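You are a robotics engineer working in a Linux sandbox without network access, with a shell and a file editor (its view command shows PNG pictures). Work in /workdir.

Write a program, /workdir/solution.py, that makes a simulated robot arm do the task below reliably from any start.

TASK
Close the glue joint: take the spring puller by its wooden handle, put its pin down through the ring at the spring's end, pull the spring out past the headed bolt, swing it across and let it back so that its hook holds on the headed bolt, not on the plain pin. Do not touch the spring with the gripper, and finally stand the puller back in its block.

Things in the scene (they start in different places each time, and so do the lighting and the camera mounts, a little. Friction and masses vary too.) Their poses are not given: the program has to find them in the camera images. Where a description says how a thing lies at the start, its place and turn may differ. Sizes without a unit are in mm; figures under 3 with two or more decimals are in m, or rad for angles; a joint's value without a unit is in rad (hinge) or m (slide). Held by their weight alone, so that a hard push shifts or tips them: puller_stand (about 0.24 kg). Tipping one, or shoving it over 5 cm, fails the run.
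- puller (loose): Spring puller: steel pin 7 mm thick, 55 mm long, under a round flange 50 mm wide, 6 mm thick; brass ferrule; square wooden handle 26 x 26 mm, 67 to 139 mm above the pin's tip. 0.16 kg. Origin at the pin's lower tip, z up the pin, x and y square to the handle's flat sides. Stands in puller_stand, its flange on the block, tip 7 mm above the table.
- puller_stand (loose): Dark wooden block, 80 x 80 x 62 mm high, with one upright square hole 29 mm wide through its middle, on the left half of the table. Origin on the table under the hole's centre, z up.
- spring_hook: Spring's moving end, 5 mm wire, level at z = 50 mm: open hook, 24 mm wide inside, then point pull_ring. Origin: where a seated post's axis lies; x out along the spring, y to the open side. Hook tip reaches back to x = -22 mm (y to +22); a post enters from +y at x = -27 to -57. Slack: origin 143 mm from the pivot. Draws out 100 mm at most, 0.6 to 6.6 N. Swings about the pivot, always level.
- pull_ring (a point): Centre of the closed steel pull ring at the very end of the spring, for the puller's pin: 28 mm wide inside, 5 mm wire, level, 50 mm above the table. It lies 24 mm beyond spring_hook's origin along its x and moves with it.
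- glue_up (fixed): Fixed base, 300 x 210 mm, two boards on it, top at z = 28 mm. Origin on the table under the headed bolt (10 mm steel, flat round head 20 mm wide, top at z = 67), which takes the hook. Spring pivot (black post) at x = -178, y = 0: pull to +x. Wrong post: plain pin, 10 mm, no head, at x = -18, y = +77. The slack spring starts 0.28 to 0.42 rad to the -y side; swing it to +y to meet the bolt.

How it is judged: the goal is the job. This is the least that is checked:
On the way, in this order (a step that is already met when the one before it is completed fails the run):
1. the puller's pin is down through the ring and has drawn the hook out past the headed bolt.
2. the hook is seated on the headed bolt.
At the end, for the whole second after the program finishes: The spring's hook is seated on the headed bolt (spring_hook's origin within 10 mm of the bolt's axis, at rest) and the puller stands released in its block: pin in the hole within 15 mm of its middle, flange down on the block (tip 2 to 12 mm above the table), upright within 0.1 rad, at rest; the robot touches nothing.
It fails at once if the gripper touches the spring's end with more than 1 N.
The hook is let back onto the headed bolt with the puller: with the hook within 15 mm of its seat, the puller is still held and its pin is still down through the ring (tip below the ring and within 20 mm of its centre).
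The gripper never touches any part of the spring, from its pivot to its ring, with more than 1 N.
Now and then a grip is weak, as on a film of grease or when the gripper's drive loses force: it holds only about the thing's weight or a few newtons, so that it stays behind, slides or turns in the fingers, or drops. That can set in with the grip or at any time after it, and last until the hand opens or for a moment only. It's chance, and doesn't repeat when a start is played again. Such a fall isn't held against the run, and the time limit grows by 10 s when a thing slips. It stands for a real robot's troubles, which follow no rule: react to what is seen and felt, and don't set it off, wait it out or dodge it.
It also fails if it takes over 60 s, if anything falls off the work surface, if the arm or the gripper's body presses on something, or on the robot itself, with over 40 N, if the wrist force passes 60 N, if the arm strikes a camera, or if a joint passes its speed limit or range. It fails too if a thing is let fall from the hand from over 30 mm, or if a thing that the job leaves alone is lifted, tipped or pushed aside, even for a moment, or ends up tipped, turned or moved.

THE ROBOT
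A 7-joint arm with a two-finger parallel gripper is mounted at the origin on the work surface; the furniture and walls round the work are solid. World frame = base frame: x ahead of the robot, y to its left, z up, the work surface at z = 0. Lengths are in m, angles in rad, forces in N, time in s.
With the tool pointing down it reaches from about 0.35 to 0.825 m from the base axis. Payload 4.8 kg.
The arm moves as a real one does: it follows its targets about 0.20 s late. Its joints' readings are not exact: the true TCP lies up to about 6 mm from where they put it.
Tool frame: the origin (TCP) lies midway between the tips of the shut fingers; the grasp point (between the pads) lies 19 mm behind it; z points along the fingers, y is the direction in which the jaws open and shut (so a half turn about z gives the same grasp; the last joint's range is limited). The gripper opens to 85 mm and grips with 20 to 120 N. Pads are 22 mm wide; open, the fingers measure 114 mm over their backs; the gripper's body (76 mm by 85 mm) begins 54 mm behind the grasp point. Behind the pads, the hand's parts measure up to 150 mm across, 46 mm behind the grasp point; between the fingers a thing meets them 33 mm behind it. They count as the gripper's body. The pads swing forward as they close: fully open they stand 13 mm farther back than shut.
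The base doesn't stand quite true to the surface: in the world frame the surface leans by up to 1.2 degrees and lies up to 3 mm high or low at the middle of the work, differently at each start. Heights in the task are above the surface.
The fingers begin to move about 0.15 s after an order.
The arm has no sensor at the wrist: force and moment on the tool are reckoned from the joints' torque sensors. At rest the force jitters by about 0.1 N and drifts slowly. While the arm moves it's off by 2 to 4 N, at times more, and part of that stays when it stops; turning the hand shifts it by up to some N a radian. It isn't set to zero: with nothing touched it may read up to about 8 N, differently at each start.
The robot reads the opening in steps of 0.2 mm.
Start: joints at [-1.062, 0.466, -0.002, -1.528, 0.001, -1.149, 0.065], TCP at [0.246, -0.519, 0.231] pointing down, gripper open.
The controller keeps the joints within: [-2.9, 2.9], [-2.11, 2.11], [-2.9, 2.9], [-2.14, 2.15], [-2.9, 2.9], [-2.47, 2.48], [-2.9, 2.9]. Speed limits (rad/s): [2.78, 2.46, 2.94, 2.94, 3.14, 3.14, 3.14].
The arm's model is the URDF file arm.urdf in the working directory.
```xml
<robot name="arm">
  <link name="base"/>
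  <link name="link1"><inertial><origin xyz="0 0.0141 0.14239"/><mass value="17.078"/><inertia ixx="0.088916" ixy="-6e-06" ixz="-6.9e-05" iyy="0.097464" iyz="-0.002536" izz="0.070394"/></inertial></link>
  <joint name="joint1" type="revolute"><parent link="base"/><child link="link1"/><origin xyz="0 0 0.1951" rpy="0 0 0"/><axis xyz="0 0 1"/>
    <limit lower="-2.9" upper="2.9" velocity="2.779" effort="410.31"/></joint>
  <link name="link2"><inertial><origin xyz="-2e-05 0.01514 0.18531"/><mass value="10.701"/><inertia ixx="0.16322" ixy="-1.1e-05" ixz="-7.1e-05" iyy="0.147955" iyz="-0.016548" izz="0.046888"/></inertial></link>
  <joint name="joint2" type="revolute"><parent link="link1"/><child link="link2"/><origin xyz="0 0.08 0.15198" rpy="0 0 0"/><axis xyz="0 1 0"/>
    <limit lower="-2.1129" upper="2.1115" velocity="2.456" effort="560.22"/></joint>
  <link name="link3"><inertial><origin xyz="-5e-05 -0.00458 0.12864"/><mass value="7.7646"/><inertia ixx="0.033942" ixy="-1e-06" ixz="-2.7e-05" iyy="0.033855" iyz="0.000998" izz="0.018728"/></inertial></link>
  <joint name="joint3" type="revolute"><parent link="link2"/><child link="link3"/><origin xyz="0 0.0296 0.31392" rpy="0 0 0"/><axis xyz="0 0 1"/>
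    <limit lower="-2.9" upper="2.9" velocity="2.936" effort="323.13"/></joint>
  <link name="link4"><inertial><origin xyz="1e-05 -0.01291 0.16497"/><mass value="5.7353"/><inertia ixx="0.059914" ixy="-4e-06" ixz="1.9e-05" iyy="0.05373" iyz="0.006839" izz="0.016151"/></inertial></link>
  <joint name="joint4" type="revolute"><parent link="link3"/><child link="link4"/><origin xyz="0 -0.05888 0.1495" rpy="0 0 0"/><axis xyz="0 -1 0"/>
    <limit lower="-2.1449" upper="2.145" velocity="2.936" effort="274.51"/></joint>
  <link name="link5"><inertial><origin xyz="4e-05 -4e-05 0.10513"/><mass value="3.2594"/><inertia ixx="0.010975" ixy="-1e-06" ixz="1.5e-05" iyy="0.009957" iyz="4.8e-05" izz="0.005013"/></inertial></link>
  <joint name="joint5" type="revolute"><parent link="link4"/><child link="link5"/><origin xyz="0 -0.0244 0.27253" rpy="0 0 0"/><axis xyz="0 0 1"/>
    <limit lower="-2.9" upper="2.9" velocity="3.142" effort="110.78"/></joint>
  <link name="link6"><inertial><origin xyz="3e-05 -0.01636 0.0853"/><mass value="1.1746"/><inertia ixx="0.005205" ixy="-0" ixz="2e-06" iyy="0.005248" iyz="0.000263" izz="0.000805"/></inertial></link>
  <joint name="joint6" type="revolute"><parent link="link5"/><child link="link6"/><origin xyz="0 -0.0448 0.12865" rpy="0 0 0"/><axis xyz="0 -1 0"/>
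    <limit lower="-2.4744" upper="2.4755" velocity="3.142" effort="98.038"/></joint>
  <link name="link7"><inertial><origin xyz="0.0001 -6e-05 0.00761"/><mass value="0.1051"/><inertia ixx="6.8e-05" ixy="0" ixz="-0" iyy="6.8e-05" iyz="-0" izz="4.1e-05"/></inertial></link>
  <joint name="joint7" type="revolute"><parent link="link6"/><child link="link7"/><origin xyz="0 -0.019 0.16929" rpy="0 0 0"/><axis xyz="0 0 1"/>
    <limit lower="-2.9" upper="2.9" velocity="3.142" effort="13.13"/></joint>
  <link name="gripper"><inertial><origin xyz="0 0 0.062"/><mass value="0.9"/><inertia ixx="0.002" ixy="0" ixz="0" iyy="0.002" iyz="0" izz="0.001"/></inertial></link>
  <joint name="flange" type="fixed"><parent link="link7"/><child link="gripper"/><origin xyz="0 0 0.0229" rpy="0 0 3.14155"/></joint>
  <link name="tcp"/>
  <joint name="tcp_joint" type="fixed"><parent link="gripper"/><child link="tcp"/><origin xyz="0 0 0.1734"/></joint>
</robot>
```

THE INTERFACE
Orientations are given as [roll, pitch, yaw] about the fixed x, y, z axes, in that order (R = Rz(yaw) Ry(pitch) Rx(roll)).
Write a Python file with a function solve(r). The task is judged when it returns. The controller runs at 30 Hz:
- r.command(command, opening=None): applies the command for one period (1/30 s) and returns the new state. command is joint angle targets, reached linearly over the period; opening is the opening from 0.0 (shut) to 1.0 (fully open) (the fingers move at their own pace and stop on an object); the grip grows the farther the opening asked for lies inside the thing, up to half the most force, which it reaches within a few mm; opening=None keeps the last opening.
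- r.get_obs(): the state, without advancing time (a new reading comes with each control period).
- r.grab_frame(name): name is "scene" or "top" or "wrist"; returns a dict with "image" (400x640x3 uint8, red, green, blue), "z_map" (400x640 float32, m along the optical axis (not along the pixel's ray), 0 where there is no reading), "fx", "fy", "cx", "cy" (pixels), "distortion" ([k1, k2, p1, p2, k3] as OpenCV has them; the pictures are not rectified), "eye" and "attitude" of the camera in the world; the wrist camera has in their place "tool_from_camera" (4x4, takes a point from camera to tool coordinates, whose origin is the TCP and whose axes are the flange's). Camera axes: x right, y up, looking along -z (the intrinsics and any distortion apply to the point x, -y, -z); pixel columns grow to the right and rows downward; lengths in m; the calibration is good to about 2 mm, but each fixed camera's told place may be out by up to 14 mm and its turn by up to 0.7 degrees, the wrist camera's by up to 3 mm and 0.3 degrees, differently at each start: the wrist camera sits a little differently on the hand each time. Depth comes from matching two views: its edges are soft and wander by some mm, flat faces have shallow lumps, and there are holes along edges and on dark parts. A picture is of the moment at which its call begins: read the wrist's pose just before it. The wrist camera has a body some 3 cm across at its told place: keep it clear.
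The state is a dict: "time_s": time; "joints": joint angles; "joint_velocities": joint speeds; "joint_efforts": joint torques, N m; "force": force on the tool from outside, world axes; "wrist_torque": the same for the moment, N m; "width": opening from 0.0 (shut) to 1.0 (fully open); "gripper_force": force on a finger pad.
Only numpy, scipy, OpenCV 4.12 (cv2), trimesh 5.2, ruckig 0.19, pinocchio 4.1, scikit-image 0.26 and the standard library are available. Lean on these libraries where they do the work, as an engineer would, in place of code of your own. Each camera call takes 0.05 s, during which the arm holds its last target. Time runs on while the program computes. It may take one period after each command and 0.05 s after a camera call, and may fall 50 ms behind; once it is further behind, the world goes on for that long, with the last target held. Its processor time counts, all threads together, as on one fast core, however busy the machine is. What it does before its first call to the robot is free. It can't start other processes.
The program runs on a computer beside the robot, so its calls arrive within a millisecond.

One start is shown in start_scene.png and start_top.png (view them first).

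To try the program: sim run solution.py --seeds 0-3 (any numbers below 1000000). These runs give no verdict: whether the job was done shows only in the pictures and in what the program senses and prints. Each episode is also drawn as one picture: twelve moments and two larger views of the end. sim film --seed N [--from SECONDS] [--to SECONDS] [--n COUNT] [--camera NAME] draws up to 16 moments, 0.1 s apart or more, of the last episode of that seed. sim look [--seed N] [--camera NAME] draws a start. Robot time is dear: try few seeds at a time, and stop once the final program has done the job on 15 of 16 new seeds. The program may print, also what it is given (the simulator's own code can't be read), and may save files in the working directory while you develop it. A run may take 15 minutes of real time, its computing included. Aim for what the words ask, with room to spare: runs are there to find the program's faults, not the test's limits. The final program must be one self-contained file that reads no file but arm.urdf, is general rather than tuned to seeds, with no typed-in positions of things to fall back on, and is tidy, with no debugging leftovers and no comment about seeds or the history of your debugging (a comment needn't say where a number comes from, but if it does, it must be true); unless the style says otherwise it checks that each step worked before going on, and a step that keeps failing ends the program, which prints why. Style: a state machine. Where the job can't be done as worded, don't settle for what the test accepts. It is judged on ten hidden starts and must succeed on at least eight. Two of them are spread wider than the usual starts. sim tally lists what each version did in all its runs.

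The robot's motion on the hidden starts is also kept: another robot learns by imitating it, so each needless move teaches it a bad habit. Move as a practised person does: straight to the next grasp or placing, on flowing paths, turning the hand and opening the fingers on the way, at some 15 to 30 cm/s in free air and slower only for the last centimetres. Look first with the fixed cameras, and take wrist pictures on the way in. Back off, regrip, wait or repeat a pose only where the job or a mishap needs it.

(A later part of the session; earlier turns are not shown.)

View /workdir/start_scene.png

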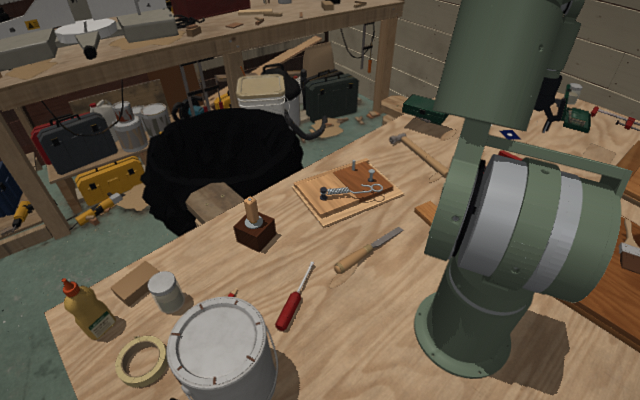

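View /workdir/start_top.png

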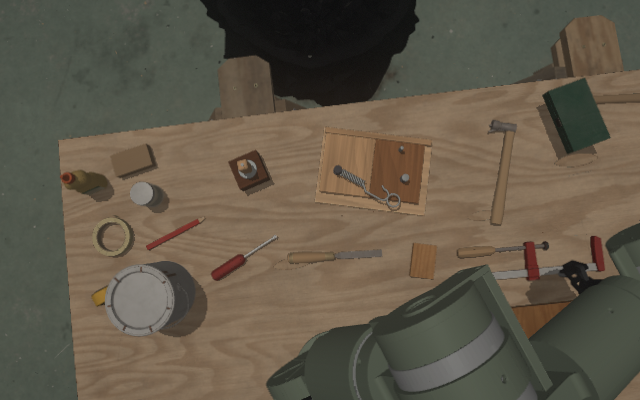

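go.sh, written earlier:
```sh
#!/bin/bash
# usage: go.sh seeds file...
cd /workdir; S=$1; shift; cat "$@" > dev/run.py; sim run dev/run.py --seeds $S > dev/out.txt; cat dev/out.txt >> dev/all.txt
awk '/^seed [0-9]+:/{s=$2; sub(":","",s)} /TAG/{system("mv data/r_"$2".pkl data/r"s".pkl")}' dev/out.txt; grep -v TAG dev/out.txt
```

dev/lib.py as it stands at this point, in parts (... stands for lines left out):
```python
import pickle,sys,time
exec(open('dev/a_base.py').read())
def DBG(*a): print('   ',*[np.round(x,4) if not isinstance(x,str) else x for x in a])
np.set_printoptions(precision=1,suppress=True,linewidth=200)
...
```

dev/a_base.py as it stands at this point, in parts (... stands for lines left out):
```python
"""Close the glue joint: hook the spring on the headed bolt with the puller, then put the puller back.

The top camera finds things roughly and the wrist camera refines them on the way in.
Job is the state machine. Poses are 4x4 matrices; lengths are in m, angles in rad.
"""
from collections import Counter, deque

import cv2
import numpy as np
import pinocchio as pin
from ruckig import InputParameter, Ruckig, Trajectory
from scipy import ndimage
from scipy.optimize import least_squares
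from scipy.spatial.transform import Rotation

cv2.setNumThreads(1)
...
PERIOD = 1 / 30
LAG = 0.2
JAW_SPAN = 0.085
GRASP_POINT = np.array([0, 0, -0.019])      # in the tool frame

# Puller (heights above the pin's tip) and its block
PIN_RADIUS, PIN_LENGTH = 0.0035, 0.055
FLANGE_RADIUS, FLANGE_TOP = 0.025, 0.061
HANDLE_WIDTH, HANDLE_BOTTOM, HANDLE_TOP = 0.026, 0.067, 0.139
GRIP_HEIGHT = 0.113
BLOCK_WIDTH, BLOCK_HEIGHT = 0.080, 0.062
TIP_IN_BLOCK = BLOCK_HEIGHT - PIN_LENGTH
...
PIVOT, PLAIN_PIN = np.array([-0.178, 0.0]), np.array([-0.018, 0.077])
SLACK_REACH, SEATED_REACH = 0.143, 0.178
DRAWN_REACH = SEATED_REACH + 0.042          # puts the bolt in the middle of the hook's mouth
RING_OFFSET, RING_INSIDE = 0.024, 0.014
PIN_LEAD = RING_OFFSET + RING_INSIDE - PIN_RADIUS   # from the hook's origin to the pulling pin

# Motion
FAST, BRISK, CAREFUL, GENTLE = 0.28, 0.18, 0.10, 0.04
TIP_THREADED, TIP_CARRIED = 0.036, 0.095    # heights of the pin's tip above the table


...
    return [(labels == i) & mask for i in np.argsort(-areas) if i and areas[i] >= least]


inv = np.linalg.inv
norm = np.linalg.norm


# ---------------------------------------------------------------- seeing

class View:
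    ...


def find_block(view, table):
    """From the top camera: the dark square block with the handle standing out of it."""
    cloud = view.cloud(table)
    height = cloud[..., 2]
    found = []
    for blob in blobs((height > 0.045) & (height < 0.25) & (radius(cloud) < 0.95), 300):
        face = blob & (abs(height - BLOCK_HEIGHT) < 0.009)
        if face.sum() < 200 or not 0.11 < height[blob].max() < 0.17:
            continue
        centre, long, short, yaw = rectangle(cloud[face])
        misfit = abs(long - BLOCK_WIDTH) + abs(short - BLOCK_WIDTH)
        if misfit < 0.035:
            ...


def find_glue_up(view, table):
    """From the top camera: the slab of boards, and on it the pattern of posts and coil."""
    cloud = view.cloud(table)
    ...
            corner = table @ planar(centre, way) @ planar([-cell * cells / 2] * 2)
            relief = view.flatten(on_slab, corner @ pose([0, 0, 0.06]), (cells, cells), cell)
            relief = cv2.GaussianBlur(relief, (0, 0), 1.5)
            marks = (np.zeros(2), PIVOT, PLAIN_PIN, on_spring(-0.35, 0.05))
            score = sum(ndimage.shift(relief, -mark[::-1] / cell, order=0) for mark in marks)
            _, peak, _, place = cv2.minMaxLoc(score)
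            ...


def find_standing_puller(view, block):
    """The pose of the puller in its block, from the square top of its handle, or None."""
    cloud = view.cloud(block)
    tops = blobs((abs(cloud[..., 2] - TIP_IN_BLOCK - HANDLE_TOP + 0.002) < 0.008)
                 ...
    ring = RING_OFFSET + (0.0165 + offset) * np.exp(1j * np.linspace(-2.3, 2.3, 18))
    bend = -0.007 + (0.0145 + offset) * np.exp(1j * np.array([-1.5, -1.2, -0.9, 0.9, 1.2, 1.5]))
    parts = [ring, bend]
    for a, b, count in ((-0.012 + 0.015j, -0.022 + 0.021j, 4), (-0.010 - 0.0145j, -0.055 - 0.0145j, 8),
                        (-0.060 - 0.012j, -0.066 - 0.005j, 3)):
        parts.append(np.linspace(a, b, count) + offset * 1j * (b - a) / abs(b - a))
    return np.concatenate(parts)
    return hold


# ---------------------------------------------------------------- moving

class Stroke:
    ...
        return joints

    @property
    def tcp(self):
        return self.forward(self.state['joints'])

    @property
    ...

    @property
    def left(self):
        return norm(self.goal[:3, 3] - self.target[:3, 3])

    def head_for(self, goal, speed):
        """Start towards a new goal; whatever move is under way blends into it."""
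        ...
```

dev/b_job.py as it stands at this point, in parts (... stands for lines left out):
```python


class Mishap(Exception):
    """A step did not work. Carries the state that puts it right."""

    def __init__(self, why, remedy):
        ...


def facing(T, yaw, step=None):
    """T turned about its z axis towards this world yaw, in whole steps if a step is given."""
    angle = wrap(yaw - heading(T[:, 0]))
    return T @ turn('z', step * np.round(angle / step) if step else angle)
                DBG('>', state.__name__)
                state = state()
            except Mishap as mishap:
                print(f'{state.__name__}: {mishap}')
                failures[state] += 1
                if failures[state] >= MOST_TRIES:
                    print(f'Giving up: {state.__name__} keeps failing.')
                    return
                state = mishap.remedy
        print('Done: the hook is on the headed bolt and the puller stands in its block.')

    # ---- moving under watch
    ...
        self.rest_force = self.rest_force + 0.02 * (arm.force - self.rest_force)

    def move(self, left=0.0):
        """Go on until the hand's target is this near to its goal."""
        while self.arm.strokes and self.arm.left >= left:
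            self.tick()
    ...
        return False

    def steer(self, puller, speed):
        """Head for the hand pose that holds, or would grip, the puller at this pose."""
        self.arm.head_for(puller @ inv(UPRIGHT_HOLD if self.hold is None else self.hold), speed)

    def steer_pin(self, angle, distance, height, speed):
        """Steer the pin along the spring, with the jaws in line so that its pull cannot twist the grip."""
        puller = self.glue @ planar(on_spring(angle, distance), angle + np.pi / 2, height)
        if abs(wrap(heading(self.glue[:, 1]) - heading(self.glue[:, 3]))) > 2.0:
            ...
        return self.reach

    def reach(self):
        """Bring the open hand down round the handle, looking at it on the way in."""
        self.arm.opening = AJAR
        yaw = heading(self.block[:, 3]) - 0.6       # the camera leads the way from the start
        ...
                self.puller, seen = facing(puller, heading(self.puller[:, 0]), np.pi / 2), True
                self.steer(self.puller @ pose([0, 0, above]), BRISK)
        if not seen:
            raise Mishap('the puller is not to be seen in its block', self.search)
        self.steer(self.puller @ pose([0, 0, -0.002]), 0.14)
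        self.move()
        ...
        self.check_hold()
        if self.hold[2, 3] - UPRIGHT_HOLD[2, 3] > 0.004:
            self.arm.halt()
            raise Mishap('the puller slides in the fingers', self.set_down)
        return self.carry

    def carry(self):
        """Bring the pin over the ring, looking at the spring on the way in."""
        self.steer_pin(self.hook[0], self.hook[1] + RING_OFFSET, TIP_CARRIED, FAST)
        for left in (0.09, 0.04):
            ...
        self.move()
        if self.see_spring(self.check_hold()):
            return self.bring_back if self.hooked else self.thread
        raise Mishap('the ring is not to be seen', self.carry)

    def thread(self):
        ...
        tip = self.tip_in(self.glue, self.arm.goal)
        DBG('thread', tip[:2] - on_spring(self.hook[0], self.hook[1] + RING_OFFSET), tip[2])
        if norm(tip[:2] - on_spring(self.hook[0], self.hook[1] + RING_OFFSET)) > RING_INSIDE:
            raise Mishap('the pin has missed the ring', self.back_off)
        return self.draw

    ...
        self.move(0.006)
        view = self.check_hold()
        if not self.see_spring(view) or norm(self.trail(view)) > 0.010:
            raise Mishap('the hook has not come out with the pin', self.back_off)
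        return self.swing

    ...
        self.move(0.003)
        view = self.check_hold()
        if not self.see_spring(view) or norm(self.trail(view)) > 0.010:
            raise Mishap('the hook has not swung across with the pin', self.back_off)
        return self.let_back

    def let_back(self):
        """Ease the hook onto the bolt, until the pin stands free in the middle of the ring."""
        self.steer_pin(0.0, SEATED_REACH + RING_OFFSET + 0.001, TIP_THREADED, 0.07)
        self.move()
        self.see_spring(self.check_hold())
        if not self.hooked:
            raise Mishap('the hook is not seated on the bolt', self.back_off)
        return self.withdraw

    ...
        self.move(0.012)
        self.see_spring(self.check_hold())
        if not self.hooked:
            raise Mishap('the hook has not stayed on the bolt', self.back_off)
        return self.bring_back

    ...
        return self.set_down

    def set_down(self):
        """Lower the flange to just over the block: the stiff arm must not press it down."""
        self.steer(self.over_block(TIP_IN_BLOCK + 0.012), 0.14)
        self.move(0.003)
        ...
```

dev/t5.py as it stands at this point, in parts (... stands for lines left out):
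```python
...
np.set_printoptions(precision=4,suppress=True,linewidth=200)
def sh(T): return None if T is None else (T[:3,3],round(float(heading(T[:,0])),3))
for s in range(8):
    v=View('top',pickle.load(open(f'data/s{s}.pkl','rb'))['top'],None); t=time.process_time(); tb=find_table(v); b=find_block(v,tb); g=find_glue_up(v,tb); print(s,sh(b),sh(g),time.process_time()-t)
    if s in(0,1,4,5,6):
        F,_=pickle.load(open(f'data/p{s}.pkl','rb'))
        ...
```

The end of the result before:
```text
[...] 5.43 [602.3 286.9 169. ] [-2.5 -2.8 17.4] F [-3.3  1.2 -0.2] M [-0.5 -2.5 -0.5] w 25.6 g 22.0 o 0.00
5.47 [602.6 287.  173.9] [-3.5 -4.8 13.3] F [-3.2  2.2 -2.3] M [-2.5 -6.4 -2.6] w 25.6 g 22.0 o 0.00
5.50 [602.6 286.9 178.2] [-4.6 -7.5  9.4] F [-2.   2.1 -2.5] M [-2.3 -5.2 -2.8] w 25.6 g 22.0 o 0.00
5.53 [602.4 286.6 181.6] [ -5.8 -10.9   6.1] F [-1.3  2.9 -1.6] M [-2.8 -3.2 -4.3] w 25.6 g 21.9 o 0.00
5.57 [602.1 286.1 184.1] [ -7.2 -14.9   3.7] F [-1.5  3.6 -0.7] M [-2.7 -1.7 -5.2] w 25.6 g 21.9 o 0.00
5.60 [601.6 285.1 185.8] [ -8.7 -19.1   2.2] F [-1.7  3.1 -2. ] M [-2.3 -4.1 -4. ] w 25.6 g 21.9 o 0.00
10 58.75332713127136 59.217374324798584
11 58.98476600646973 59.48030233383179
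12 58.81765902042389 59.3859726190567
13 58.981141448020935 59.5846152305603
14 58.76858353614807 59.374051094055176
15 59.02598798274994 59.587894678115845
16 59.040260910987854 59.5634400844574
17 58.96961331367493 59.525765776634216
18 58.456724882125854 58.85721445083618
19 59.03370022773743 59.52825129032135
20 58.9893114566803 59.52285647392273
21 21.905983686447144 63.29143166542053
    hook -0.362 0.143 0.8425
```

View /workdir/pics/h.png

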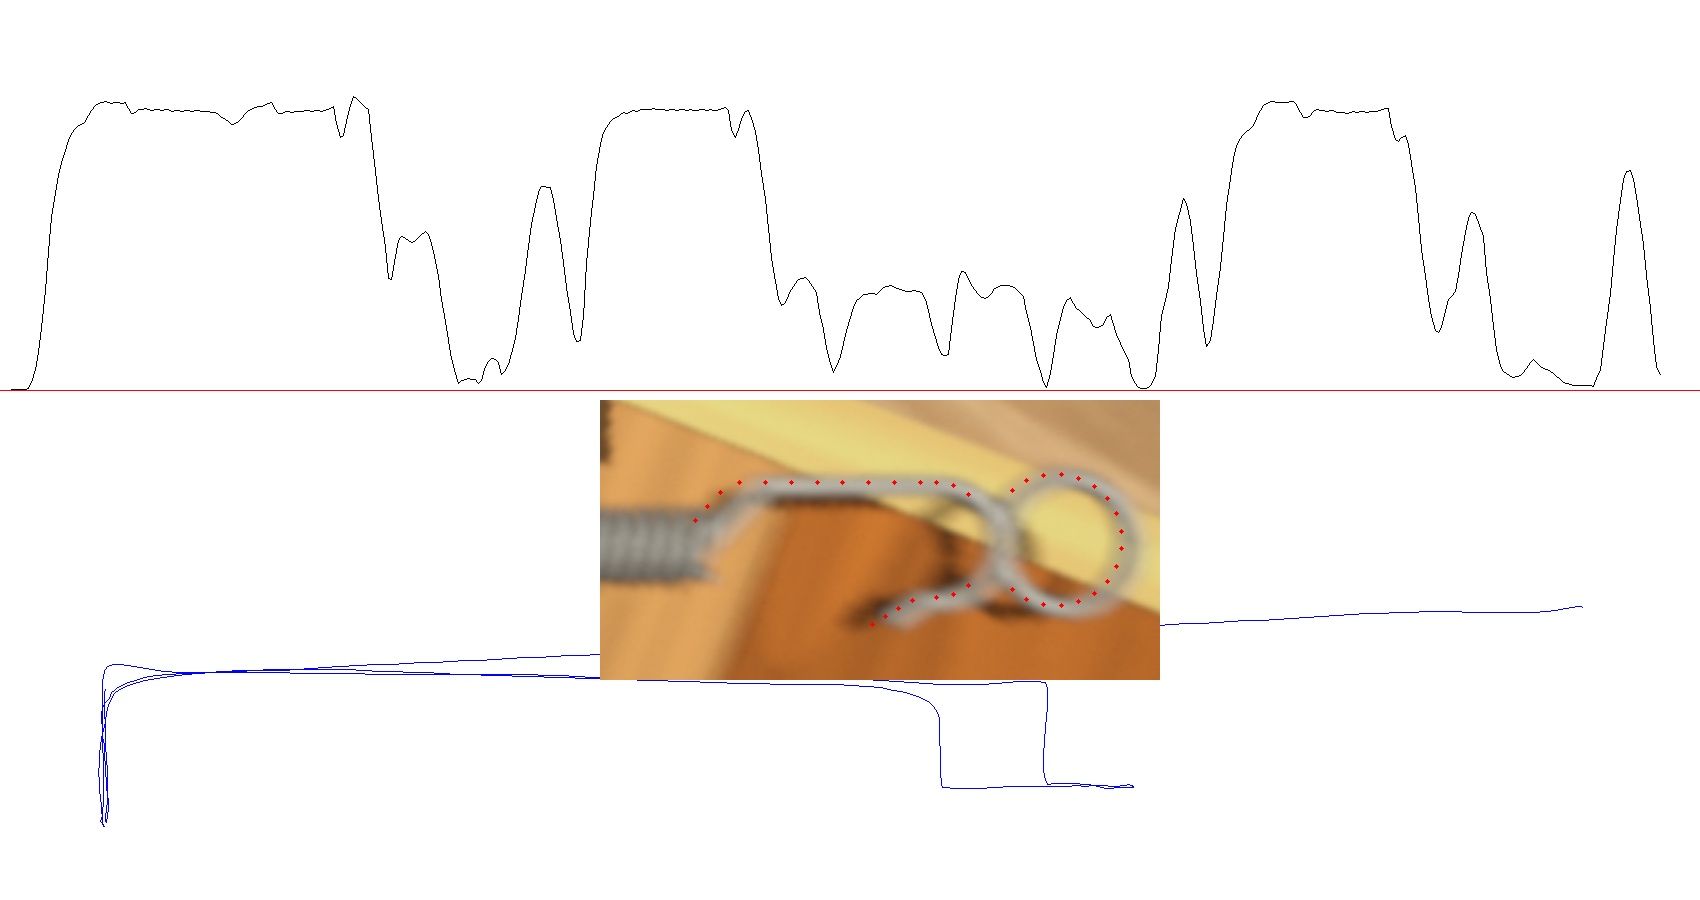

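```bash
cd /workdir; python - <<'E'
def rep(s,a,b):
    assert s.count(a)==1,(a,s.count(a)); return s.replace(a,b)
s=open('dev/a_base.py').read()
s=rep(s,"from scipy.spatial.transform","from scipy.spatial import cKDTree\nfrom scipy.spatial.transform")
s=rep(s,"import Counter, deque\n","import Counter, deque\nfrom itertools import product\n")
s=rep(s,"import pinocchio as pin\n","import pinocchio as pin\nfrom numpy.linalg import inv, norm\n")
s=rep(s,"inv = np.linalg.inv\nnorm = np.linalg.norm\n\n\n","")
s=rep(s,"-0.055 - 0.0145j","-0.053 - 0.0145j"); s=rep(s,"(-0.060 - 0.012j, -0.066 - 0.005j, 3)","(-0.058 - 0.012j, -0.064 - 0.005j, 3)")
s=rep(s,"      # in the tool frame\n","""      # in the tool frame
HAND_BOXES = np.array([                     # opposite corners, in the tool frame, with room to spare
    [[-0.014, -0.045, -0.060], [0.014, 0.045, 0.003]],      # fingers, ajar
    [[-0.024, -0.075, -0.110], [0.024, 0.075, -0.042]],     # knuckles
    [[-0.048, -0.048, -0.200], [0.048, 0.048, -0.066]],     # body
    [[0.040, -0.040, -0.175], [0.095, 0.020, -0.115]]])     # camera
""")
a=s.index("    for blob in blobs((height > 0.045)"); b=s.index("        centre, long, short, yaw = rectangle(cloud[face])")
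s=s[:a]+'''    for handle in blobs((height > 0.11) & (radius(cloud) < 0.95), 20):
        if handle.sum() > 1000 or height[handle].max() > 0.17:
            continue
        face = (abs(height - BLOCK_HEIGHT) < 0.009) & (radius(cloud - np.median(cloud[handle], axis=0)) < 0.075)
        if face.sum() < 200:
            continue
'''+s[b:]
s=s.replace("From the top camera:","From a fixed camera:").replace("The top camera finds","A fixed camera finds")
s=rep(s,'''# ---------------------------------------------------------------- moving''','''def find_fallen_puller(view, table, background):
    """The puller in any attitude, among what is not in `background` (a tree of points in `table`), or None."""
    cloud = view.cloud(table)
    raised = (cloud[..., 2] > 0.005) & (cloud[..., 2] < 0.18)
    new = np.zeros_like(raised)
    new[raised] = np.isinf(background.query(cloud[raised], distance_upper_bound=0.008)[0])
    patches = blobs(new, 300, trim=4)
    if not patches:
        return None
    weight = 0.5 * raised + 0.5 * new
    points = np.concatenate([cloud[patch] for patch in patches[:3]])
    marks = apply(table, points[np.unique(points // 0.009, axis=0, return_index=True)[1]])
    attitudes = np.array([turn('z', yaw) @ turn('y', lean) @ pose([0, 0, -(HANDLE_BOTTOM + HANDLE_TOP) / 2])
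                          for yaw in np.radians(np.arange(0, 360, 12))
                          for lean in np.radians(np.arange(0, 120, 14))])
    guesses = []
    for mark in marks[::len(marks) // 150 + 1]:
        poses = pose(mark + HANDLE_WIDTH / 2 * unit(mark - view.camera[:3, 3])) @ attitudes
        ratings = rate_pullers(view, poses, weight)
        guesses.append((ratings.max(), poses[ratings.argmax()]))
    points = apply(table, cloud[new])[::3]
    fits = []
    for _, guess in sorted(guesses, key=lambda g: -g[0])[:5]:
        for roll in (0, np.pi / 4):
            fits.append(fit_puller(points, fit_puller(points, guess @ turn('z', roll), 0.3), 0.3))
    ratings = rate_pullers(view, fits, weight)
    misfits = [np.minimum(abs(puller_distance(apply(inv(fit), points))), 0.004).mean() for fit in fits]
    DBG('fallen', ratings, np.array(misfits) * 1e3)
    return next((fits[i] for i in np.argsort(misfits) if ratings[i] > 0.45), None)


def hand_fits(tcp, table, obstacles):
    """Whether the hand, at this pose, is clear of the table and of the obstacle points."""
    local = apply(inv(tcp), obstacles)
    for box in HAND_BOXES:
        corners = apply(inv(table) @ tcp, list(product(*box.T)))
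        if corners[:, 2].min() < 0 or ((local > box[0]) & (local < box[1])).all(1).sum() > 3:
            return False
    return True


# ---------------------------------------------------------------- moving''')
s=rep(s,"""        return norm(self.goal[:3, 3] - self.target[:3, 3])
""","""        \"\"\"The way still to go, counting a radian of turn as 0.1 m.\"\"\"
        rest = inv(self.target) @ self.goal
        return max(norm(rest[:3, 3]), 0.1 * norm(pin.log3(rest[:3, :3])))
""")
s=rep(s,"""    @property
    def tcp(self)""",'''    def rehearse(self, goals, joints, clearance):
        """The joints after moving through these poses, or None if the arm could not do so safely."""
        for goal in goals:
            start = self.forward(joints)
            stroke = Stroke(start, goal, FAST)
            while not stroke.done:
                stroke.age += 0.1
                target, before = stroke.added_to(start), joints
                joints = self.inverse(target, joints)
                missed = abs(self.forward(joints) - target).max() > 0.002
                hurried = (abs(joints - before) > 0.1 * 0.7 * self.model.velocityLimit).any()
                wrist = np.array([self.data.oMi[i].translation for i in (5, 6, 7)])
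                if missed or hurried or radius(wrist).min() < 0.27 or (clearance(wrist) < [0.12, 0.12, 0.07]).any():
                    return None
        return joints

    @property
    def tcp(self)''')
open('dev/a_base.py','w').write(s)
E
cat > dev/b_job.py <<'E'

# ---------------------------------------------------------------- the job

def grasp(height=GRIP_HEIGHT, slant=0.0, shallow=0.0):
    """The tool's pose in the puller's frame for a grip on the handle; straight from above by default."""
    return pose([0, 0, height]) @ turn('x', np.pi) @ turn('y', slant) @ pose(-GRASP_POINT - [0, 0, shallow])


def facing(T, yaw, step=None):
    """T turned about its z axis towards this world yaw, in whole steps if a step is given."""
    angle = wrap(yaw - heading(T[:, 0]))
    return T @ turn('z', step * np.round(angle / step) if step else angle)


class Mishap(Exception):
    """A step did not work. Carries the state that puts it right."""

    def __init__(self, why, remedy):
        super().__init__(why)
        self.remedy = remedy


class Job:
    """The state machine. Each state is a method that does one step, checks it and returns the next.

    survey > reach > grip > lift > carry > thread > draw > swing > let_back > withdraw >
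    bring_back > set_down > release > verify. Mishaps lead to back_off, search, pick_up and stand_up.
    """

    def __init__(self, robot):
        self.arm = Arm(robot)
        self.block = self.glue = self.puller = None     # world poses
        self.table = self.background = None             # the bench as first seen, round the block
        self.glue_seen = False                          # by the wrist camera
        self.hook = (START_ANGLE, SLACK_REACH)          # the spring's angle and reach
        self.joint_closed = False                       # the hook has been let back onto the bolt
        self.hold = self.gripped_as = None              # the puller in the tool frame, while held
        self.rescue = None                              # tool poses that take a fallen puller to its block
        self.rest_force = self.arm.force

    def run(self):
        state, failures = self.survey, Counter()
        while state:
            try:
                DBG('>', state.__name__)
                state = state()
            except Mishap as mishap:
                print(f'{state.__name__}: {mishap}')
                failures[state] += 1
                if failures[state] >= MOST_TRIES:
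                    print(f'Giving up: {state.__name__} keeps failing ({mishap}).')
                    return
                self.arm.halt()
                state = mishap.remedy
        print('Done: the hook is on the headed bolt and the puller stands in its block.')

    # ---- moving under watch

    def tick(self):
        arm = self.arm
        arm.tick()
        if self.hold is not None:
            if arm.gap < HANDLE_WIDTH - 0.006:
                self.hold = None
                raise Mishap('the puller has left the fingers', self.search)
            self.puller = arm.tcp @ self.hold
        if norm(arm.force - self.rest_force) > BUMP_FORCE:
            arm.recoil()
            self.rest_force = arm.force
            raise Mishap('the hand has met something', self.back_off)
        self.rest_force = self.rest_force + 0.02 * (arm.force - self.rest_force)

    def move(self, left=0.0):
        """Go on until the hand's target is this near to its goal."""
        while self.arm.strokes and self.arm.left >= left:
            self.tick()

    def wait(self, seconds, until=lambda: False):
        for _ in range(round(seconds / PERIOD)):
            self.tick()
            if until():
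                return True
        return False

    def steer(self, puller, speed):
        """Head for the hand pose that holds, or would grip, the puller at this pose."""
        self.arm.head_for(puller @ (grasp() if self.hold is None else inv(self.hold)), speed)

    def steer_pin(self, angle, distance, height, speed):
        """Steer the pin along the spring, with the jaws in line so that its pull cannot twist the grip."""
        puller = self.glue @ planar(on_spring(angle, distance), angle + np.pi / 2, height)
        if abs(wrap(heading(self.glue[:, 1]) - heading(self.glue[:, 3]))) > 2.0:
            puller = puller @ turn('z', np.pi)      # the same grip, within the last joint's range
        self.steer(puller, speed)

    def rise(self, height, speed):
        self.arm.head_for(pose(max(height, 0) * self.block[:3, 2]) @ self.arm.goal, speed)

    def squeeze(self):
        """Go to full grip as the puller leaves its support."""
        self.wait(LAG)
        self.arm.opening = 0.0

    def tip_in(self, frame, tcp):
        return (inv(frame) @ tcp @ self.hold)[:3, 3]

    def over_block(self, height):
        return facing(self.block, heading((self.arm.goal @ self.hold)[:, 0])) @ pose([0, 0, height])

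    # ---- looking

    def check_hold(self):
        """Take a wrist picture, see how the puller sits in the fingers, and return the picture."""
        view = self.arm.look('wrist')
        hold = find_held_puller(view, self.hold)
        if hold is not None:
            self.hold = hold
        elif not self.rescue:                       # a slanted grip may hide the puller from the camera
            raise Mishap('the puller is not to be seen in the fingers', self.back_off)
        return view

    def see_block(self, view):
        block = refine_block(view, self.block)
        if block is not None:
            self.block = block

    def see_spring(self, view):
        glue = refine_glue_up(view, self.glue, 0.012 if self.glue_seen else 0.055)
        if glue is not None:
            self.glue, self.glue_seen = glue, True
        hook = find_hook(view, self.glue) if self.glue_seen else None
        if hook is not None:
            self.hook = hook
            self.joint_closed = self.joint_closed and self.hooked
        return hook is not None

    def hook_follows_pin(self):
        view = self.check_hold()
        if not self.see_spring(view):
            return False
        angle, reach = self.hook
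        return norm(self.tip_in(self.glue, view.tcp)[:2] - on_spring(angle, reach + PIN_LEAD)) < 0.010

    @property
    def hooked(self):
        return norm(on_spring(*self.hook)) < 0.008

    @property
    def grip_is_weak(self):
        moved = inv(self.gripped_as) @ self.hold
        return (abs(moved[2, 3]) > 0.006 or angle_between(moved[:3, 2], [0, 0, 1]) > 0.15
                or self.arm.state['gripper_force'] < 8)

    # ---- states of the job

    def survey(self):
        for camera in ('top', 'scene'):
            view = self.arm.look(camera)
            table = find_table(view)
            if self.block is None:
                self.block = self.table = find_block(view, table)
                if self.block is not None:
                    cloud = view.cloud(self.table)
                    self.background = cloud[(cloud[..., 2] > -0.01) & (cloud[..., 2] < 0.3)]
            if self.glue is None:
                self.glue = find_glue_up(view, table)
            if self.block is not None and self.glue is not None:
                return self.reach
        missing = 'puller in its block' if self.block is None else 'glue-up'
        raise Mishap(f'the fixed cameras do not show the {missing}', self.survey)

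    def reach(self):
        """Bring the open hand down round the handle, looking at it on the way in."""
        self.arm.opening, self.rescue = AJAR, None
        if norm((self.arm.goal - self.block)[:2, 3]) < 0.02:
            yaw = heading(self.arm.goal[:, 0])
        else:
            yaw = heading(self.block[:, 3]) - 0.6   # so that the fingers do not hide the block
        self.puller, seen = facing(self.block, yaw) @ pose([0, 0, TIP_IN_BLOCK]), False
        self.steer(self.puller @ pose([0, 0, 0.085]), FAST)
        for left, above in ((0.14, 0.075), (0.03, 0.06)):
            self.move(left)
            view = self.arm.look('wrist')
            self.see_block(view)
            puller = find_standing_puller(view, self.block)
            if puller is not None:
                self.puller, seen = facing(puller, heading(self.puller[:, 0]), np.pi / 2), True
                self.steer(self.puller @ pose([0, 0, above]), BRISK)
        if not seen:
            raise Mishap('the puller is not to be seen in its block', self.search)
        self.move(0.03)
        self.steer(self.puller @ pose([0, 0, -0.001]), STEADY)
        self.move()
        return self.grip

    def grip(self):
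        """Close lightly with the hand already easing up, or the pads would press the puller down."""
        arm = self.arm
        hold = inv(arm.goal) @ self.puller
        self.rise(0.005, 0.012)
        self.wait(2 * PERIOD)
        arm.opening = (HANDLE_WIDTH - 0.0012) / JAW_SPAN
        if not self.wait(1.0, lambda: arm.state['gripper_force'] > 3 and arm.gap < HANDLE_WIDTH + 0.003):
            raise Mishap('no grip on the flats of the handle', self.release)
        self.hold = self.gripped_as = hold
        return self.stand_up if self.rescue else self.lift

    def lift(self):
        self.rise(TIP_CARRIED - self.tip_in(self.block, self.arm.goal)[2], BRISK)
        self.squeeze()
        self.move(0.025)
        self.check_hold()
        if self.grip_is_weak:
            raise Mishap('the grip is weak', self.back_off)
        return self.carry

    def carry(self):
        """Bring the pin over the ring, looking at the spring on the way in."""
        self.steer_pin(self.hook[0], self.hook[1] + RING_OFFSET, TIP_CARRIED, FAST)
        for left in (0.09, 0.04, 0.0):
            self.move(left)
            seen = self.see_spring(self.check_hold())
            if self.grip_is_weak:
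                raise Mishap('the grip is too weak to pull the spring', self.back_off)
            if seen:
                return self.bring_back if self.joint_closed else self.thread
        raise Mishap('the ring is not to be seen', self.carry)

    def thread(self):
        angle, reach = self.hook
        self.steer_pin(angle, reach + RING_OFFSET, BOLT_TOP + 0.014, CAREFUL)
        self.move(0.012)
        self.steer_pin(angle, reach + RING_OFFSET, TIP_THREADED, CAREFUL)
        self.move(0.003)
        self.see_spring(self.check_hold())
        ring = on_spring(self.hook[0], self.hook[1] + RING_OFFSET)
        DBG('thread', self.tip_in(self.glue, self.arm.goal)[:2] - ring)
        if norm(self.tip_in(self.glue, self.arm.goal)[:2] - ring) > RING_INSIDE:
            raise Mishap('the pin has missed the ring', self.back_off)
        return self.draw

    def draw(self):
        """Pull the hook out past the bolt: well to the side of it, or straight off it if caught there."""
        angle, reach = self.hook
        course = 0.0 if self.hooked else min(angle + 0.05, CLEAR_ANGLE)
        if angle > course + 0.05:
            self.steer_pin(course, reach + PIN_LEAD, TIP_THREADED, CAREFUL)
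            self.move(0.006)
        self.steer_pin(course, DRAWN_REACH + PIN_LEAD, TIP_THREADED, CAREFUL)
        self.move(0.008)
        if not self.hook_follows_pin():
            raise Mishap('the hook has not come out with the pin', self.back_off)
        return self.swing

    def swing(self):
        self.steer_pin(0.0, DRAWN_REACH + PIN_LEAD, TIP_THREADED, CAREFUL)
        self.move(0.003)
        if not self.hook_follows_pin():
            raise Mishap('the hook has not swung across with the pin', self.back_off)
        if abs(self.tip_in(self.glue, self.arm.goal)[1]) > 0.007:
            raise Mishap('the hook is not in line with the bolt', self.swing)
        return self.let_back

    def let_back(self):
        """Ease the hook onto the bolt, until the pin stands free in the middle of the ring."""
        self.steer_pin(0.0, SEATED_REACH + RING_OFFSET + 0.001, TIP_THREADED, 0.07)
        self.move()
        self.joint_closed = self.see_spring(self.check_hold()) and self.hooked
        if not self.joint_closed:
            raise Mishap('the hook is not seated on the bolt', self.back_off)
        return self.withdraw

    def withdraw(self):
        self.rise(TIP_CARRIED - self.tip_in(self.glue, self.arm.goal)[2], BRISK)
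        self.move(0.015)
        self.see_spring(self.check_hold())
        if not self.joint_closed:
            raise Mishap('the hook has not stayed on the bolt', self.back_off)
        if self.tip_in(self.glue, self.arm.goal)[2] < TIP_CARRIED - 0.008:
            raise Mishap('the puller slides in the fingers', self.back_off)
        return self.bring_back

    def bring_back(self):
        self.steer(self.over_block(TIP_CARRIED), FAST)
        self.move(0.08)
        self.see_block(self.check_hold())
        self.steer(self.over_block(TIP_CARRIED - 0.008), CAREFUL)
        self.move(0.008)
        return self.set_down

    def set_down(self):
        """Lower the flange to just over the block: the stiff arm must not press it down."""
        stages = (0.045, 0.025, 0.012) if self.grip_is_weak or self.rescue else (0.012,)
        for above in stages:
            if self.tip_in(self.block, self.arm.goal)[2] > TIP_IN_BLOCK + above:
                self.steer(self.over_block(TIP_IN_BLOCK + above), STEADY)
                self.move(0.003)
                self.see_block(self.check_hold())
        self.steer(self.over_block(TIP_IN_BLOCK + 0.0025), GENTLE)
        self.move()
        self.wait(2 * LAG, lambda: self.tip_in(self.block, self.arm.tcp)[2] < TIP_IN_BLOCK + 0.0045)
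        DBG('set', self.tip_in(self.block, self.arm.tcp))
        if norm(self.tip_in(self.block, self.arm.tcp) - [0, 0, TIP_IN_BLOCK]) > 0.011:
            raise Mishap('the pin is not down in the hole', self.back_off)
        return self.release

    def release(self):
        arm = self.arm
        self.hold, arm.opening = None, AJAR
        if not self.wait(1.0, lambda: arm.gap > HANDLE_WIDTH + 0.006):
            raise Mishap('the fingers do not open', self.release)
        arm.head_for(arm.goal @ pose([0, 0, -0.075]), BRISK)
        if self.rescue:
            self.move(0.02)
            return self.search
        self.move()
        return self.verify

    def verify(self):
        view = self.arm.look('wrist')
        self.see_block(view)
        puller = find_standing_puller(view, self.block)
        if puller is None or norm((inv(self.block) @ puller)[:2, 3]) > 0.013:
            raise Mishap('the puller does not stand in the middle of its block', self.search)
        DBG('final', (inv(self.block) @ puller)[:3, 3])
        return None if self.joint_closed else self.reach

    # ---- states for mishaps

    def back_off(self):
        """Let a drawn spring down and lift the pin clear; then try again, after a new grip if need be."""
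        if self.hold is None:
            return self.release
        self.wait(1.5 * LAG)
        if self.hook_follows_pin() and not self.hooked:
            angle, reach = self.hook
            if angle > CLEAR_ANGLE and reach > SEATED_REACH:
                for course in (angle, CLEAR_ANGLE):
                    self.steer_pin(course, DRAWN_REACH + PIN_LEAD, TIP_THREADED, CAREFUL)
                    self.move(0.003)
            self.hook = (START_ANGLE, SLACK_REACH)
            self.steer_pin(START_ANGLE, SLACK_REACH + RING_OFFSET, TIP_THREADED, CAREFUL)
            self.move()
        put_back = self.joint_closed or self.grip_is_weak or self.rescue
        tip = self.tip_in(self.block, self.arm.goal)
        if put_back and norm(tip[:2]) < 0.009:
            return self.set_down
        self.rise(TIP_CARRIED - tip[2], BRISK)
        self.move(0.005)
        return self.bring_back if put_back else self.carry

    def search(self):
        """Look for the puller: where it was last, then over the block, the glue-up and the way between."""
        arm = self.arm
        arm.opening = 1.0
        last, block, glue = self.puller[:3, 3], self.block[:3, 3], self.glue[:3, 3]
        if not self.rescue and norm((last - block)[:2]) < 0.02:
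            self.wait(2 * LAG)
            if find_standing_puller(arm.look('wrist'), self.block) is not None:
                return self.reach
        self.rise(0.2 - (inv(self.block) @ arm.goal)[2, 3], BRISK)
        self.move(0.02)
        middle = (block + glue) / 2
        for place in (last, block, middle, glue, 0.75 * middle, 1.25 * middle):
            place = place[:2] * np.clip(norm(place[:2]), 0.4, 0.72) / norm(place[:2])
            arm.head_for(planar(place, heading(place), LOOKOUT_HEIGHT) @ turn('x', np.pi), FAST)
            self.move()
            self.wait(LAG)
            view = arm.look('wrist')
            self.see_block(view)
            self.see_spring(view)
            if find_standing_puller(view, self.block) is not None:
                return self.inspect if self.joint_closed and self.rescue else self.reach
            table = find_table(view)
            table = facing(table @ planar((inv(table) @ self.block)[:2, 3]), heading(self.table[:, 0]))
            puller = find_fallen_puller(view, table, cKDTree(self.background))
            if puller is not None:
                DBG('found', puller[:3, 3], puller[:3, 2], puller[2, :2])
                self.puller = puller
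                self.rescue = self.plan_rescue(view, table)
                if not self.rescue:
                    raise Mishap('the puller lies where the hand cannot safely take it', self.search)
                return self.pick_up
        raise Mishap('the puller is nowhere to be seen', self.search)

    def plan_rescue(self, view, table):
        """Tool poses from a slanted grip on the fallen puller to holding it upright over its block."""
        arm, puller = self.arm, self.puller
        points = view.cloud(table)[::2, ::2]
        points = apply(table, points[(points[..., 2] > 0.004) & (points[..., 2] < 0.22)])
        obstacles = points[puller_distance(apply(inv(puller), points)) > 0.010]
        bench = cKDTree(apply(table, self.background[::4]))

        def clearance(places):
            return bench.query(places, distance_upper_bound=0.15)[0]

        def turning(a, b):
            return norm(pin.log3(a[:3, :3].T @ b[:3, :3]))

        grips = []
        for quarter, slant, height, shallow in product(range(4), np.radians(np.arange(-80, 81, 10)),
                                                       (GRIP_HEIGHT, 0.123), (0, 0.005, 0.010, 0.014)):
            tcp = puller @ turn('z', quarter * np.pi / 2) @ grasp(height, slant, shallow)
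            lean = angle_between(tcp[:3, 2], [0, 0, -1])
            if lean < 1.0 and abs(tcp[2, 1]) < 0.6:
                grips.append((slant ** 2 + lean ** 2 + 0.1 * turning(arm.goal, tcp) + 20 * shallow + 10 * height, tcp))
        ring = apply(self.glue, [*on_spring(self.hook[0], self.hook[1] + RING_OFFSET), WIRE_HEIGHT])
        hole = apply(self.block, [0, 0, BLOCK_HEIGHT])
        caught = min(norm(apply(puller, [0, 0, PIN_LENGTH / 2]) - p) for p in (ring, hole)) < 0.03
        for _, tcp in sorted(grips, key=lambda g: g[0]):
            ready = tcp @ pose([0, 0, -STANDOFF])
            if not (hand_fits(tcp, table, obstacles) and hand_fits(ready, table, obstacles)):
                continue
            freed = pose(0.045 * (puller[:3, 2] if caught else table[:3, 2])) @ tcp
            raised = pose([*freed[:2, 3], 0.21], tcp[:3, :3])
            joints = arm.rehearse([pose([*ready[:2, 3], 0.2], tcp[:3, :3]), ready, tcp, freed, raised], arm.joints, clearance)
            if joints is None:
                continue
            ends = [self.block @ planar((0, 0), yaw, TIP_CARRIED) @ inv(puller) @ tcp
                    for yaw in np.radians(np.arange(0, 360, 30))]
            for end in sorted(ends, key=lambda end: turning(raised, end)):
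                lowered = pose([0, 0, TIP_IN_BLOCK - TIP_CARRIED]) @ end
                if hand_fits(lowered, table, obstacles) and arm.rehearse([end, lowered], joints, clearance) is not None:
                    DBG('plan', tcp[:3, 2], tcp[:3, 0], end[:3, 2], (inv(puller) @ tcp)[:3, 3], caught)
                    return [tcp, freed, raised, end]
        return None

    def pick_up(self):
        """Bring the open hand round the fallen puller's handle, with a close look on the way."""
        arm = self.arm
        arm.opening = AJAR
        ready = self.rescue[0] @ pose([0, 0, -STANDOFF])
        arm.head_for(pose([*ready[:2, 3], 0.2], ready[:3, :3]), FAST)
        self.move(0.02)
        arm.head_for(ready, BRISK)
        self.move()
        view = arm.look('wrist')
        points = view.cloud(self.table)[::2, ::2]
        points = apply(self.table, points[np.isfinite(points[..., 2])])
        shifts = [pose(shift) @ self.puller for shift in product(np.linspace(-0.009, 0.009, 7), repeat=3)]
        ratings = rate_pullers(view, shifts, np.isfinite(view.depth))
        if ratings.max() < 0.25:
            raise Mishap('the puller is not where it was seen', self.search)
        guess = np.mean([shift for shift, rating in zip(shifts, ratings) if rating > ratings.max() - 0.05], axis=0)
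        puller = fit_puller(points, guess, np.array([1, 1, 1, 1000, 1000, 1000]))
        DBG('closer', ratings.max(), (guess - self.puller)[:3, 3], (puller - self.puller)[:3, 3])
        self.rescue[:2] = [puller @ inv(self.puller) @ tcp for tcp in self.rescue[:2]]
        self.puller = puller
        arm.head_for(self.rescue[0], 0.06)
        self.move()
        return self.grip

    def stand_up(self):
        """Lift the fallen puller clear and turn it upright on the way to its block."""
        _, freed, raised, end = self.rescue
        self.arm.head_for(freed, CAREFUL)
        self.squeeze()
        self.move(0.008)
        self.arm.head_for(raised, BRISK)
        self.move(0.03)
        self.arm.head_for(end, FAST)
        self.move(0.03)
        return self.bring_back

    def inspect(self):
        """After a fall, make sure that the hook is still on the bolt, and look at the puller again."""
        self.rescue = None
        place = (self.glue[:2, 3] + self.block[:2, 3]) / 2
        self.arm.head_for(planar(place, heading(place), LOOKOUT_HEIGHT) @ turn('x', np.pi), FAST)
        self.move()
        if not self.see_spring(self.arm.look('wrist')):
            raise Mishap('the hook is not to be seen', self.reach)
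        return None if self.joint_closed else self.reach


def solve(r):
    Job(r).run()
E
python - <<'E'
s=open('/workdir/dev/a_base.py').read()
s=s.replace("FAST, BRISK, CAREFUL, GENTLE = 0.28, 0.18, 0.10, 0.04\n","FAST, BRISK, STEADY, CAREFUL, GENTLE = 0.28, 0.18, 0.14, 0.10, 0.04\n")
s=s.replace("above the table\n\n","""above the table
AJAR = 0.65                                 # the opening with which the fingers go round the handle
LOOKOUT_HEIGHT, STANDOFF = 0.27, 0.06       # to look for a fallen puller, and to approach it
BUMP_FORCE = 15.0
MOST_TRIES = 4

""",1)
s=s.replace("RING_OFFSET, RING_INSIDE =","START_ANGLE, CLEAR_ANGLE = -0.35, -0.25     # midway in its range at the start; hook clear of the bolt\nRING_OFFSET, RING_INSIDE =").replace("on_spring(-0.35, 0.05)","on_spring(START_ANGLE, 0.05)")
open('/workdir/dev/a_base.py','w').write(s)
E
cat > dev/fault.py <<'E'

# fault injection: PLAN = (state, delay, duration, opening_mm)
_S={}
_DBG=DBG
def DBG(*a):
    if a[0]=='>': _S.setdefault(a[1],_R[0].r.get_obs()['time_s'])
    if PLAN[0] in _S: _DBG(*a)
def FAULT(s,o):
    t=s.r.get_obs()['time_s']
    if PLAN[0] in _S and 0<=t-_S[PLAN[0]]-PLAN[1]<PLAN[2]: return max(o,PLAN[3]/85)
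    return o
E
cat > dev/f.sh <<'E'
cd /workdir; echo "PLAN=($2)" > dev/plan.py; echo "=== $2"; dev/go.sh $1 dev/a_base.py dev/b_job.py dev/rec.py dev/fault.py dev/plan.py | grep -v "printed\|grip min" | grep -v "${3:-zzzz}"
E
chmod +x dev/f.sh
python - <<'E'
exec(open('/workdir/dev/lib.py').read())
np.set_printoptions(precision=3)
def sh(T): return None if T is None else (T[:3,3],round(float(heading(T[:,0])),2))
for s in range(8):
  o=[]
  for n in('top','scene'):
    v=View(n,pickle.load(open(f'data/s{s}.pkl','rb'))[n],None); tb=find_table(v); o+=[sh(find_block(v,tb)),sh(find_glue_up(v,tb))]
  print(*o)
E
dev/f.sh 10 "'carry',0.55,0.25,40"; dev/f.sh 11 "'bring_back',0.6,0.25,40"
```

```text
(array([0.612, 0.356, 0.009]), 0.17) (array([ 0.517, -0.223,  0.003]), -1.77) (array([0.594, 0.347, 0.008]), 1.75) None
(array([ 0.509,  0.307, -0.003]), 1.26) (array([ 0.515, -0.152, -0.007]), -1.25) (array([ 0.525,  0.289, -0.008]), 2.83) None
(array([0.547, 0.321, 0.014]), 1.13) (array([ 0.511, -0.125,  0.006]), -1.73) (array([ 0.53 ,  0.332, -0.005]), 2.72) None
(array([0.501, 0.356, 0.002]), 1.57) (array([ 0.56 , -0.177,  0.004]), -1.47) (array([ 0.506,  0.373, -0.005]), 3.11) None
(array([ 0.6  ,  0.361, -0.01 ]), 0.2) (array([ 0.536, -0.175, -0.008]), -1.71) (array([0.593, 0.363, 0.006]), 0.08) None
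(array([ 0.505,  0.277, -0.002]), 0.82) (array([ 0.485, -0.198, -0.01 ]), -1.59) (array([0.509, 0.28 , 0.004]), 2.43) None
(array([0.538, 0.221, 0.007]), 0.3) (array([ 0.45 , -0.146,  0.009]), -1.55) (array([0.554, 0.24 , 0.011]), 0.36) (array([ 0.456, -0.129,  0.01 ]), -1.53)
(array([0.552, 0.351, 0.012]), 0.56) (array([ 0.547, -0.072,  0.005]), -1.66) (array([0.535, 0.354, 0.005]), 0.52) None
=== 'carry',0.55,0.25,40
seed 10: ran (35.75 s, 0.97 s of it while the program computed)
  peaks (forces smoothed over 0.04 s; joint_speed as a share of its limit): {'wrist_N': 7.54, 'joint_speed': 0.7}
     5.03 > carry
    carry: the puller has left the fingers
     6.13 > search
     7.28 hook -0.347 0.142 0.8903
     7.69 fallen [0.878  0.8293 0.1038 0.1038 0.3    0.15   0.878  0.878  0.     0.061 ] [2.8549 2.8528 3.1246 3.1522 3.5906 3.6267 2.8549 2.8551 3.7509 3.7438]
     7.69 found [0.3144 0.0753 0.033 ] [ 0.5565 -0.8155 -0.1593] [-0.0423  0.9863]
    search: the puller lies where the hand cannot safely take it
     7.74 > search
     8.76 hook -0.347 0.143 0.9109
     9.18 fallen [0.6463 0.7073 0.2375 0.2692 0.225  0.2195 0.2073 0.2805 0.161  0.125 ] [3.0075 3.0129 3.6836 3.658  3.6885 3.6754 3.7437 3.728  3.6948 3.7679]
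     9.18 found [0.3155 0.0752 0.0338] [ 0.5449 -0.8222 -0.1645] [-0.9857  0.0367]
     9.27 plan [-0.2425  0.4293 -0.87  ] [ 0.4916 -0.7187 -0.4917] [-0.4513  0.8312 -0.3246] [0.0047 0.     0.1113] False
     9.27 > pick_up
    11.55 closer 0.8095 [ 0.0015 -0.0045 -0.0015] [ 0.0016 -0.0046 -0.0004]
    12.78 > grip
    13.22 > stand_up
    16.78 > bring_back
    16.87 hold [-0.096   0.      0.0512] [-0.     -0.1437  0.    ] 0.439
    17.10 > set_down
    17.65 hold [-0.0958  0.      0.0514] [-0.     -0.0024  0.    ] 0.4634
    18.07 hold [-0.096   0.      0.0511] [0.     0.0032 0.    ] 0.4146
    18.42 hold [-0.0958  0.      0.0515] [ 0.     -0.0043  0.    ] 0.4146
    18.88 set [-0.0001 -0.0002  0.0113]
    18.88 > release
    19.62 > search
    22.00 hook -0.359 0.141 0.768
    22.00 > reach
    23.40 > grip
    23.83 > lift
    24.45 hold [-0.0016 -0.0028  0.0946] [ 0.     -0.0064 -0.    ] 0.5526
    24.45 > carry
    25.70 hold [-0.0017 -0.0027  0.0946] [-0.      0.0015  0.    ] 0.6579
    25.70 hook -0.347 0.143 0.9094
    25.70 > thread
    26.62 hold [-0.0024 -0.0028  0.0946] [-0.      0.0054  0.    ] 0.6842
    26.62 hook -0.347 0.144 0.5159
    26.62 thread [-0.0037  0.    ]
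    26.62 > draw
    27.63 hold [-0.0023 -0.0027  0.0945] [ 0.     -0.0009  0.    ] 0.7105
    27.63 hook -0.308 0.199 0.5831
    27.63 > swing
    28.58 hold [-0.0023 -0.0027  0.0946] [-0.      0.0005  0.    ] 0.6842
    28.58 hook -0.05 0.219 0.5879
    28.58 > let_back
    29.60 hold [-0.0022 -0.0028  0.0946] [ 0.     -0.0013  0.    ] 0.6842
    29.60 hook 0.004 0.18 0.5114
    29.60 > withdraw
    30.15 hold [-0.0017 -0.0028  0.0946] [-0.     -0.0042  0.    ] 0.6579
    30.15 hook 0.007 0.179 0.6098
    30.15 > bring_back
    31.63 hold [-0.0019 -0.0027  0.0946] [-0.      0.0024  0.    ] 0.6579
    31.87 > set_down
    32.62 hold [-0.0022 -0.0028  0.0946] [-0.      0.0025  0.    ] 0.6579
    33.18 set [-0.0001  0.0004  0.0108]
    33.18 > release
    34.25 > verify
    34.30 final [ 0.0016 -0.001   0.007 ]
    Done: the hook is on the headed bolt and the puller stands in its block.
seed 10 drawn, picture: /workdir/pics/film_42_10.png
1 run
=== 'bring_back',0.6,0.25,40
seed 11: ran (46.96 s, 4.69 s of it while the program computed)
  peaks (forces smoothed over 0.04 s; joint_speed as a share of its limit): {'wrist_N': 5.58, 'joint_speed': 0.35}
    grip: the hand has met something
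    14.15 > bring_back
    bring_back: the puller has left the fingers
    15.32 > search
    16.47 hook 0.007 0.178 0.8826
    16.85 fallen [ 0.5488  0.5     0.561   0.439   0.075   0.1463 -0.7826 -0.3171  0.439   0.2683] [3.2733 3.2741 3.3131 3.3116 3.7256 3.7705 3.716  3.7283 3.4269 3.4427]
    16.85 found [ 0.5265  0.3091 -0.0032] [-0.9747 -0.1799  0.1325] [-0.9895  0.0574]
    16.93 plan [ 0.0515 -0.0485 -0.9975] [0.9807 0.1912 0.0413] [-0.773   0.6064 -0.1867] [0.0138 0.     0.1106] False
    16.93 > pick_up
    19.12 closer 0.5217 [ 0.0009  0.0012 -0.0013] [-0.0005  0.0001 -0.0003]
    20.38 > grip
    20.82 > stand_up
    23.45 > bring_back
    23.53 hold [ 0.1114 -0.      0.0055] [ 0.     -0.0028 -0.    ] 0.2609
    23.53 hold [ 0.1114 -0.      0.0055] [ 0.     -0.0024 -0.    ] 0.2609
    23.63 > set_down
    24.18 hold [0.1112 0.     0.0055] [ 0.     -0.0046 -0.    ] 0.2609
    24.18 hold [ 0.1122 -0.      0.0057] [-0.     -0.0044 -0.    ] 0.2609
    24.60 hold [0.1116 0.     0.0053] [ 0.     -0.0012 -0.    ] 0.3043
    24.60 hold [0.1116 0.     0.0053] [ 0.     -0.0011 -0.    ] 0.3043
    24.98 hold [ 0.1117 -0.      0.0054] [-0.     -0.0021 -0.    ] 0.3913
    25.55 set [ 0.001  -0.0009  0.0112]
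    25.55 > release
    26.28 > search
    28.77 hook 0.013 0.177 0.1176
    29.21 fallen [0.3814 0.3917 0.3833 0.3689 0.0435 0.1585 0.3095 0.3917 0.3605 0.3852] [3.729  3.7371 3.7242 3.7249 3.4822 3.4788 3.7392 3.741  3.7312 3.6901]
    29.73 hook 0.019 0.178 0.0778
    30.15 fallen [0.32   0.3115 0.1739 0.2609 0.2459 0.2459 0.3607 0.3256 0.2459 0.2295] [3.729  3.6877 3.4609 3.4715 3.6821 3.6822 3.7153 3.7317 3.682  3.6813]
    31.67 hook -0.008 0.177 0.8895
    32.05 fallen [ 0.675   0.4815 -0.0094  0.0566  0.6829  0.6829  0.1098  0.0854 -0.0122 -0.0244] [3.02   3.2336 3.8207 3.8216 3.0186 3.0187 3.6796 3.678  3.8001 3.7977]
    32.05 found [0.6913 0.2562 0.029 ] [-0.9759  0.1476 -0.1604] [-0.9863  0.038 ]
    search: the puller lies where the hand cannot safely take it
    32.05 > search
    33.57 hook 0.085 0.134 0.0936
    33.94 fallen [ 0.093  -0.0583  0.1087  0.1951  0.1707  0.122   0.1463  0.175  -0.2075  0.0366] [3.1414 3.3096 3.6852 3.6763 3.6628 3.6747 3.6581 3.6587 3.7247 3.7668]
    35.42 hook 0.544 0.144 0.1015
    35.88 fallen [ 0.8846  0.7692  0.3279  0.2326  0.3023  0.3443  0.2273 -0.1463  0.3023  0.3333] [3.2651 3.2615 3.7043 3.7447 3.7432 3.7286 3.4503 3.594  3.7441 3.7368]
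    35.88 found [0.6911 0.2561 0.0287] [-0.9739  0.1567 -0.1644] [-0.0188  0.9862]
    search: the puller lies where the hand cannot safely take it
    35.88 > search
    37.36 hook 0.079 0.134 0.0888
    37.73 fallen [ 0.1429  0.119   0.2439  0.0952  0.0862  0.1707  0.131  -0.1038  0.175   0.    ] [3.6735 3.6905 3.6602 3.6845 3.6924 3.6767 3.7696 3.773  3.7923 3.8096]
    39.21 hook 0.544 0.143 0.0835
    39.62 fallen [0.1364 0.1818 0.2979 0.3667 0.3361 0.25   0.2787 0.2381 0.3    0.3   ] [3.4478 3.4463 3.741  3.7344 3.741  3.739  3.6915 3.7401 3.7598 3.773 ]
    41.13 hook 0.013 0.177 0.8876
    41.53 fallen [-0.15   -0.2561  0.1373  0.1596 -0.5     0.0244  0.1625  0.1071  0.3667  0.4512] [3.778  3.7787 3.6754 3.6772 3.8009 3.805  3.7404 3.7533 3.266  3.267 ]
    41.53 found [0.7017 0.2593 0.0317] [-0.9795  0.1092 -0.1691] [-0.9852  0.0289]
    search: the puller lies where the hand cannot safely take it
    41.58 > search
    43.10 hook 0.094 0.134 0.0915
    43.51 fallen [ 0.2927  0.2561  0.093  -0.075  -0.1792 -0.1415  0.1463  0.1951  0.1667  0.    ] [3.6608 3.6502 3.151  3.3036 3.6909 3.6628 3.6661 3.6639 3.6916 3.7184]
    44.99 hook 0.385 0.14 0.1043
    45.46 fallen [0.7308 0.7439 0.6923 0.7439 0.2623 0.1967 0.2955 0.3279 0.4    0.3   ] [3.2837 3.286  3.2834 3.2863 3.6942 3.7551 3.7447 3.7409 3.7698 3.7838]
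    45.46 found [0.6911 0.2569 0.0279] [-0.9759  0.148  -0.1604] [-0.9869 -0.0151]
    search: the puller lies where the hand cannot safely take it
    Giving up: search keeps failing (the puller lies where the hand cannot safely take it).
seed 11 drawn, picture: /workdir/pics/film_43_11.png
1 run
```

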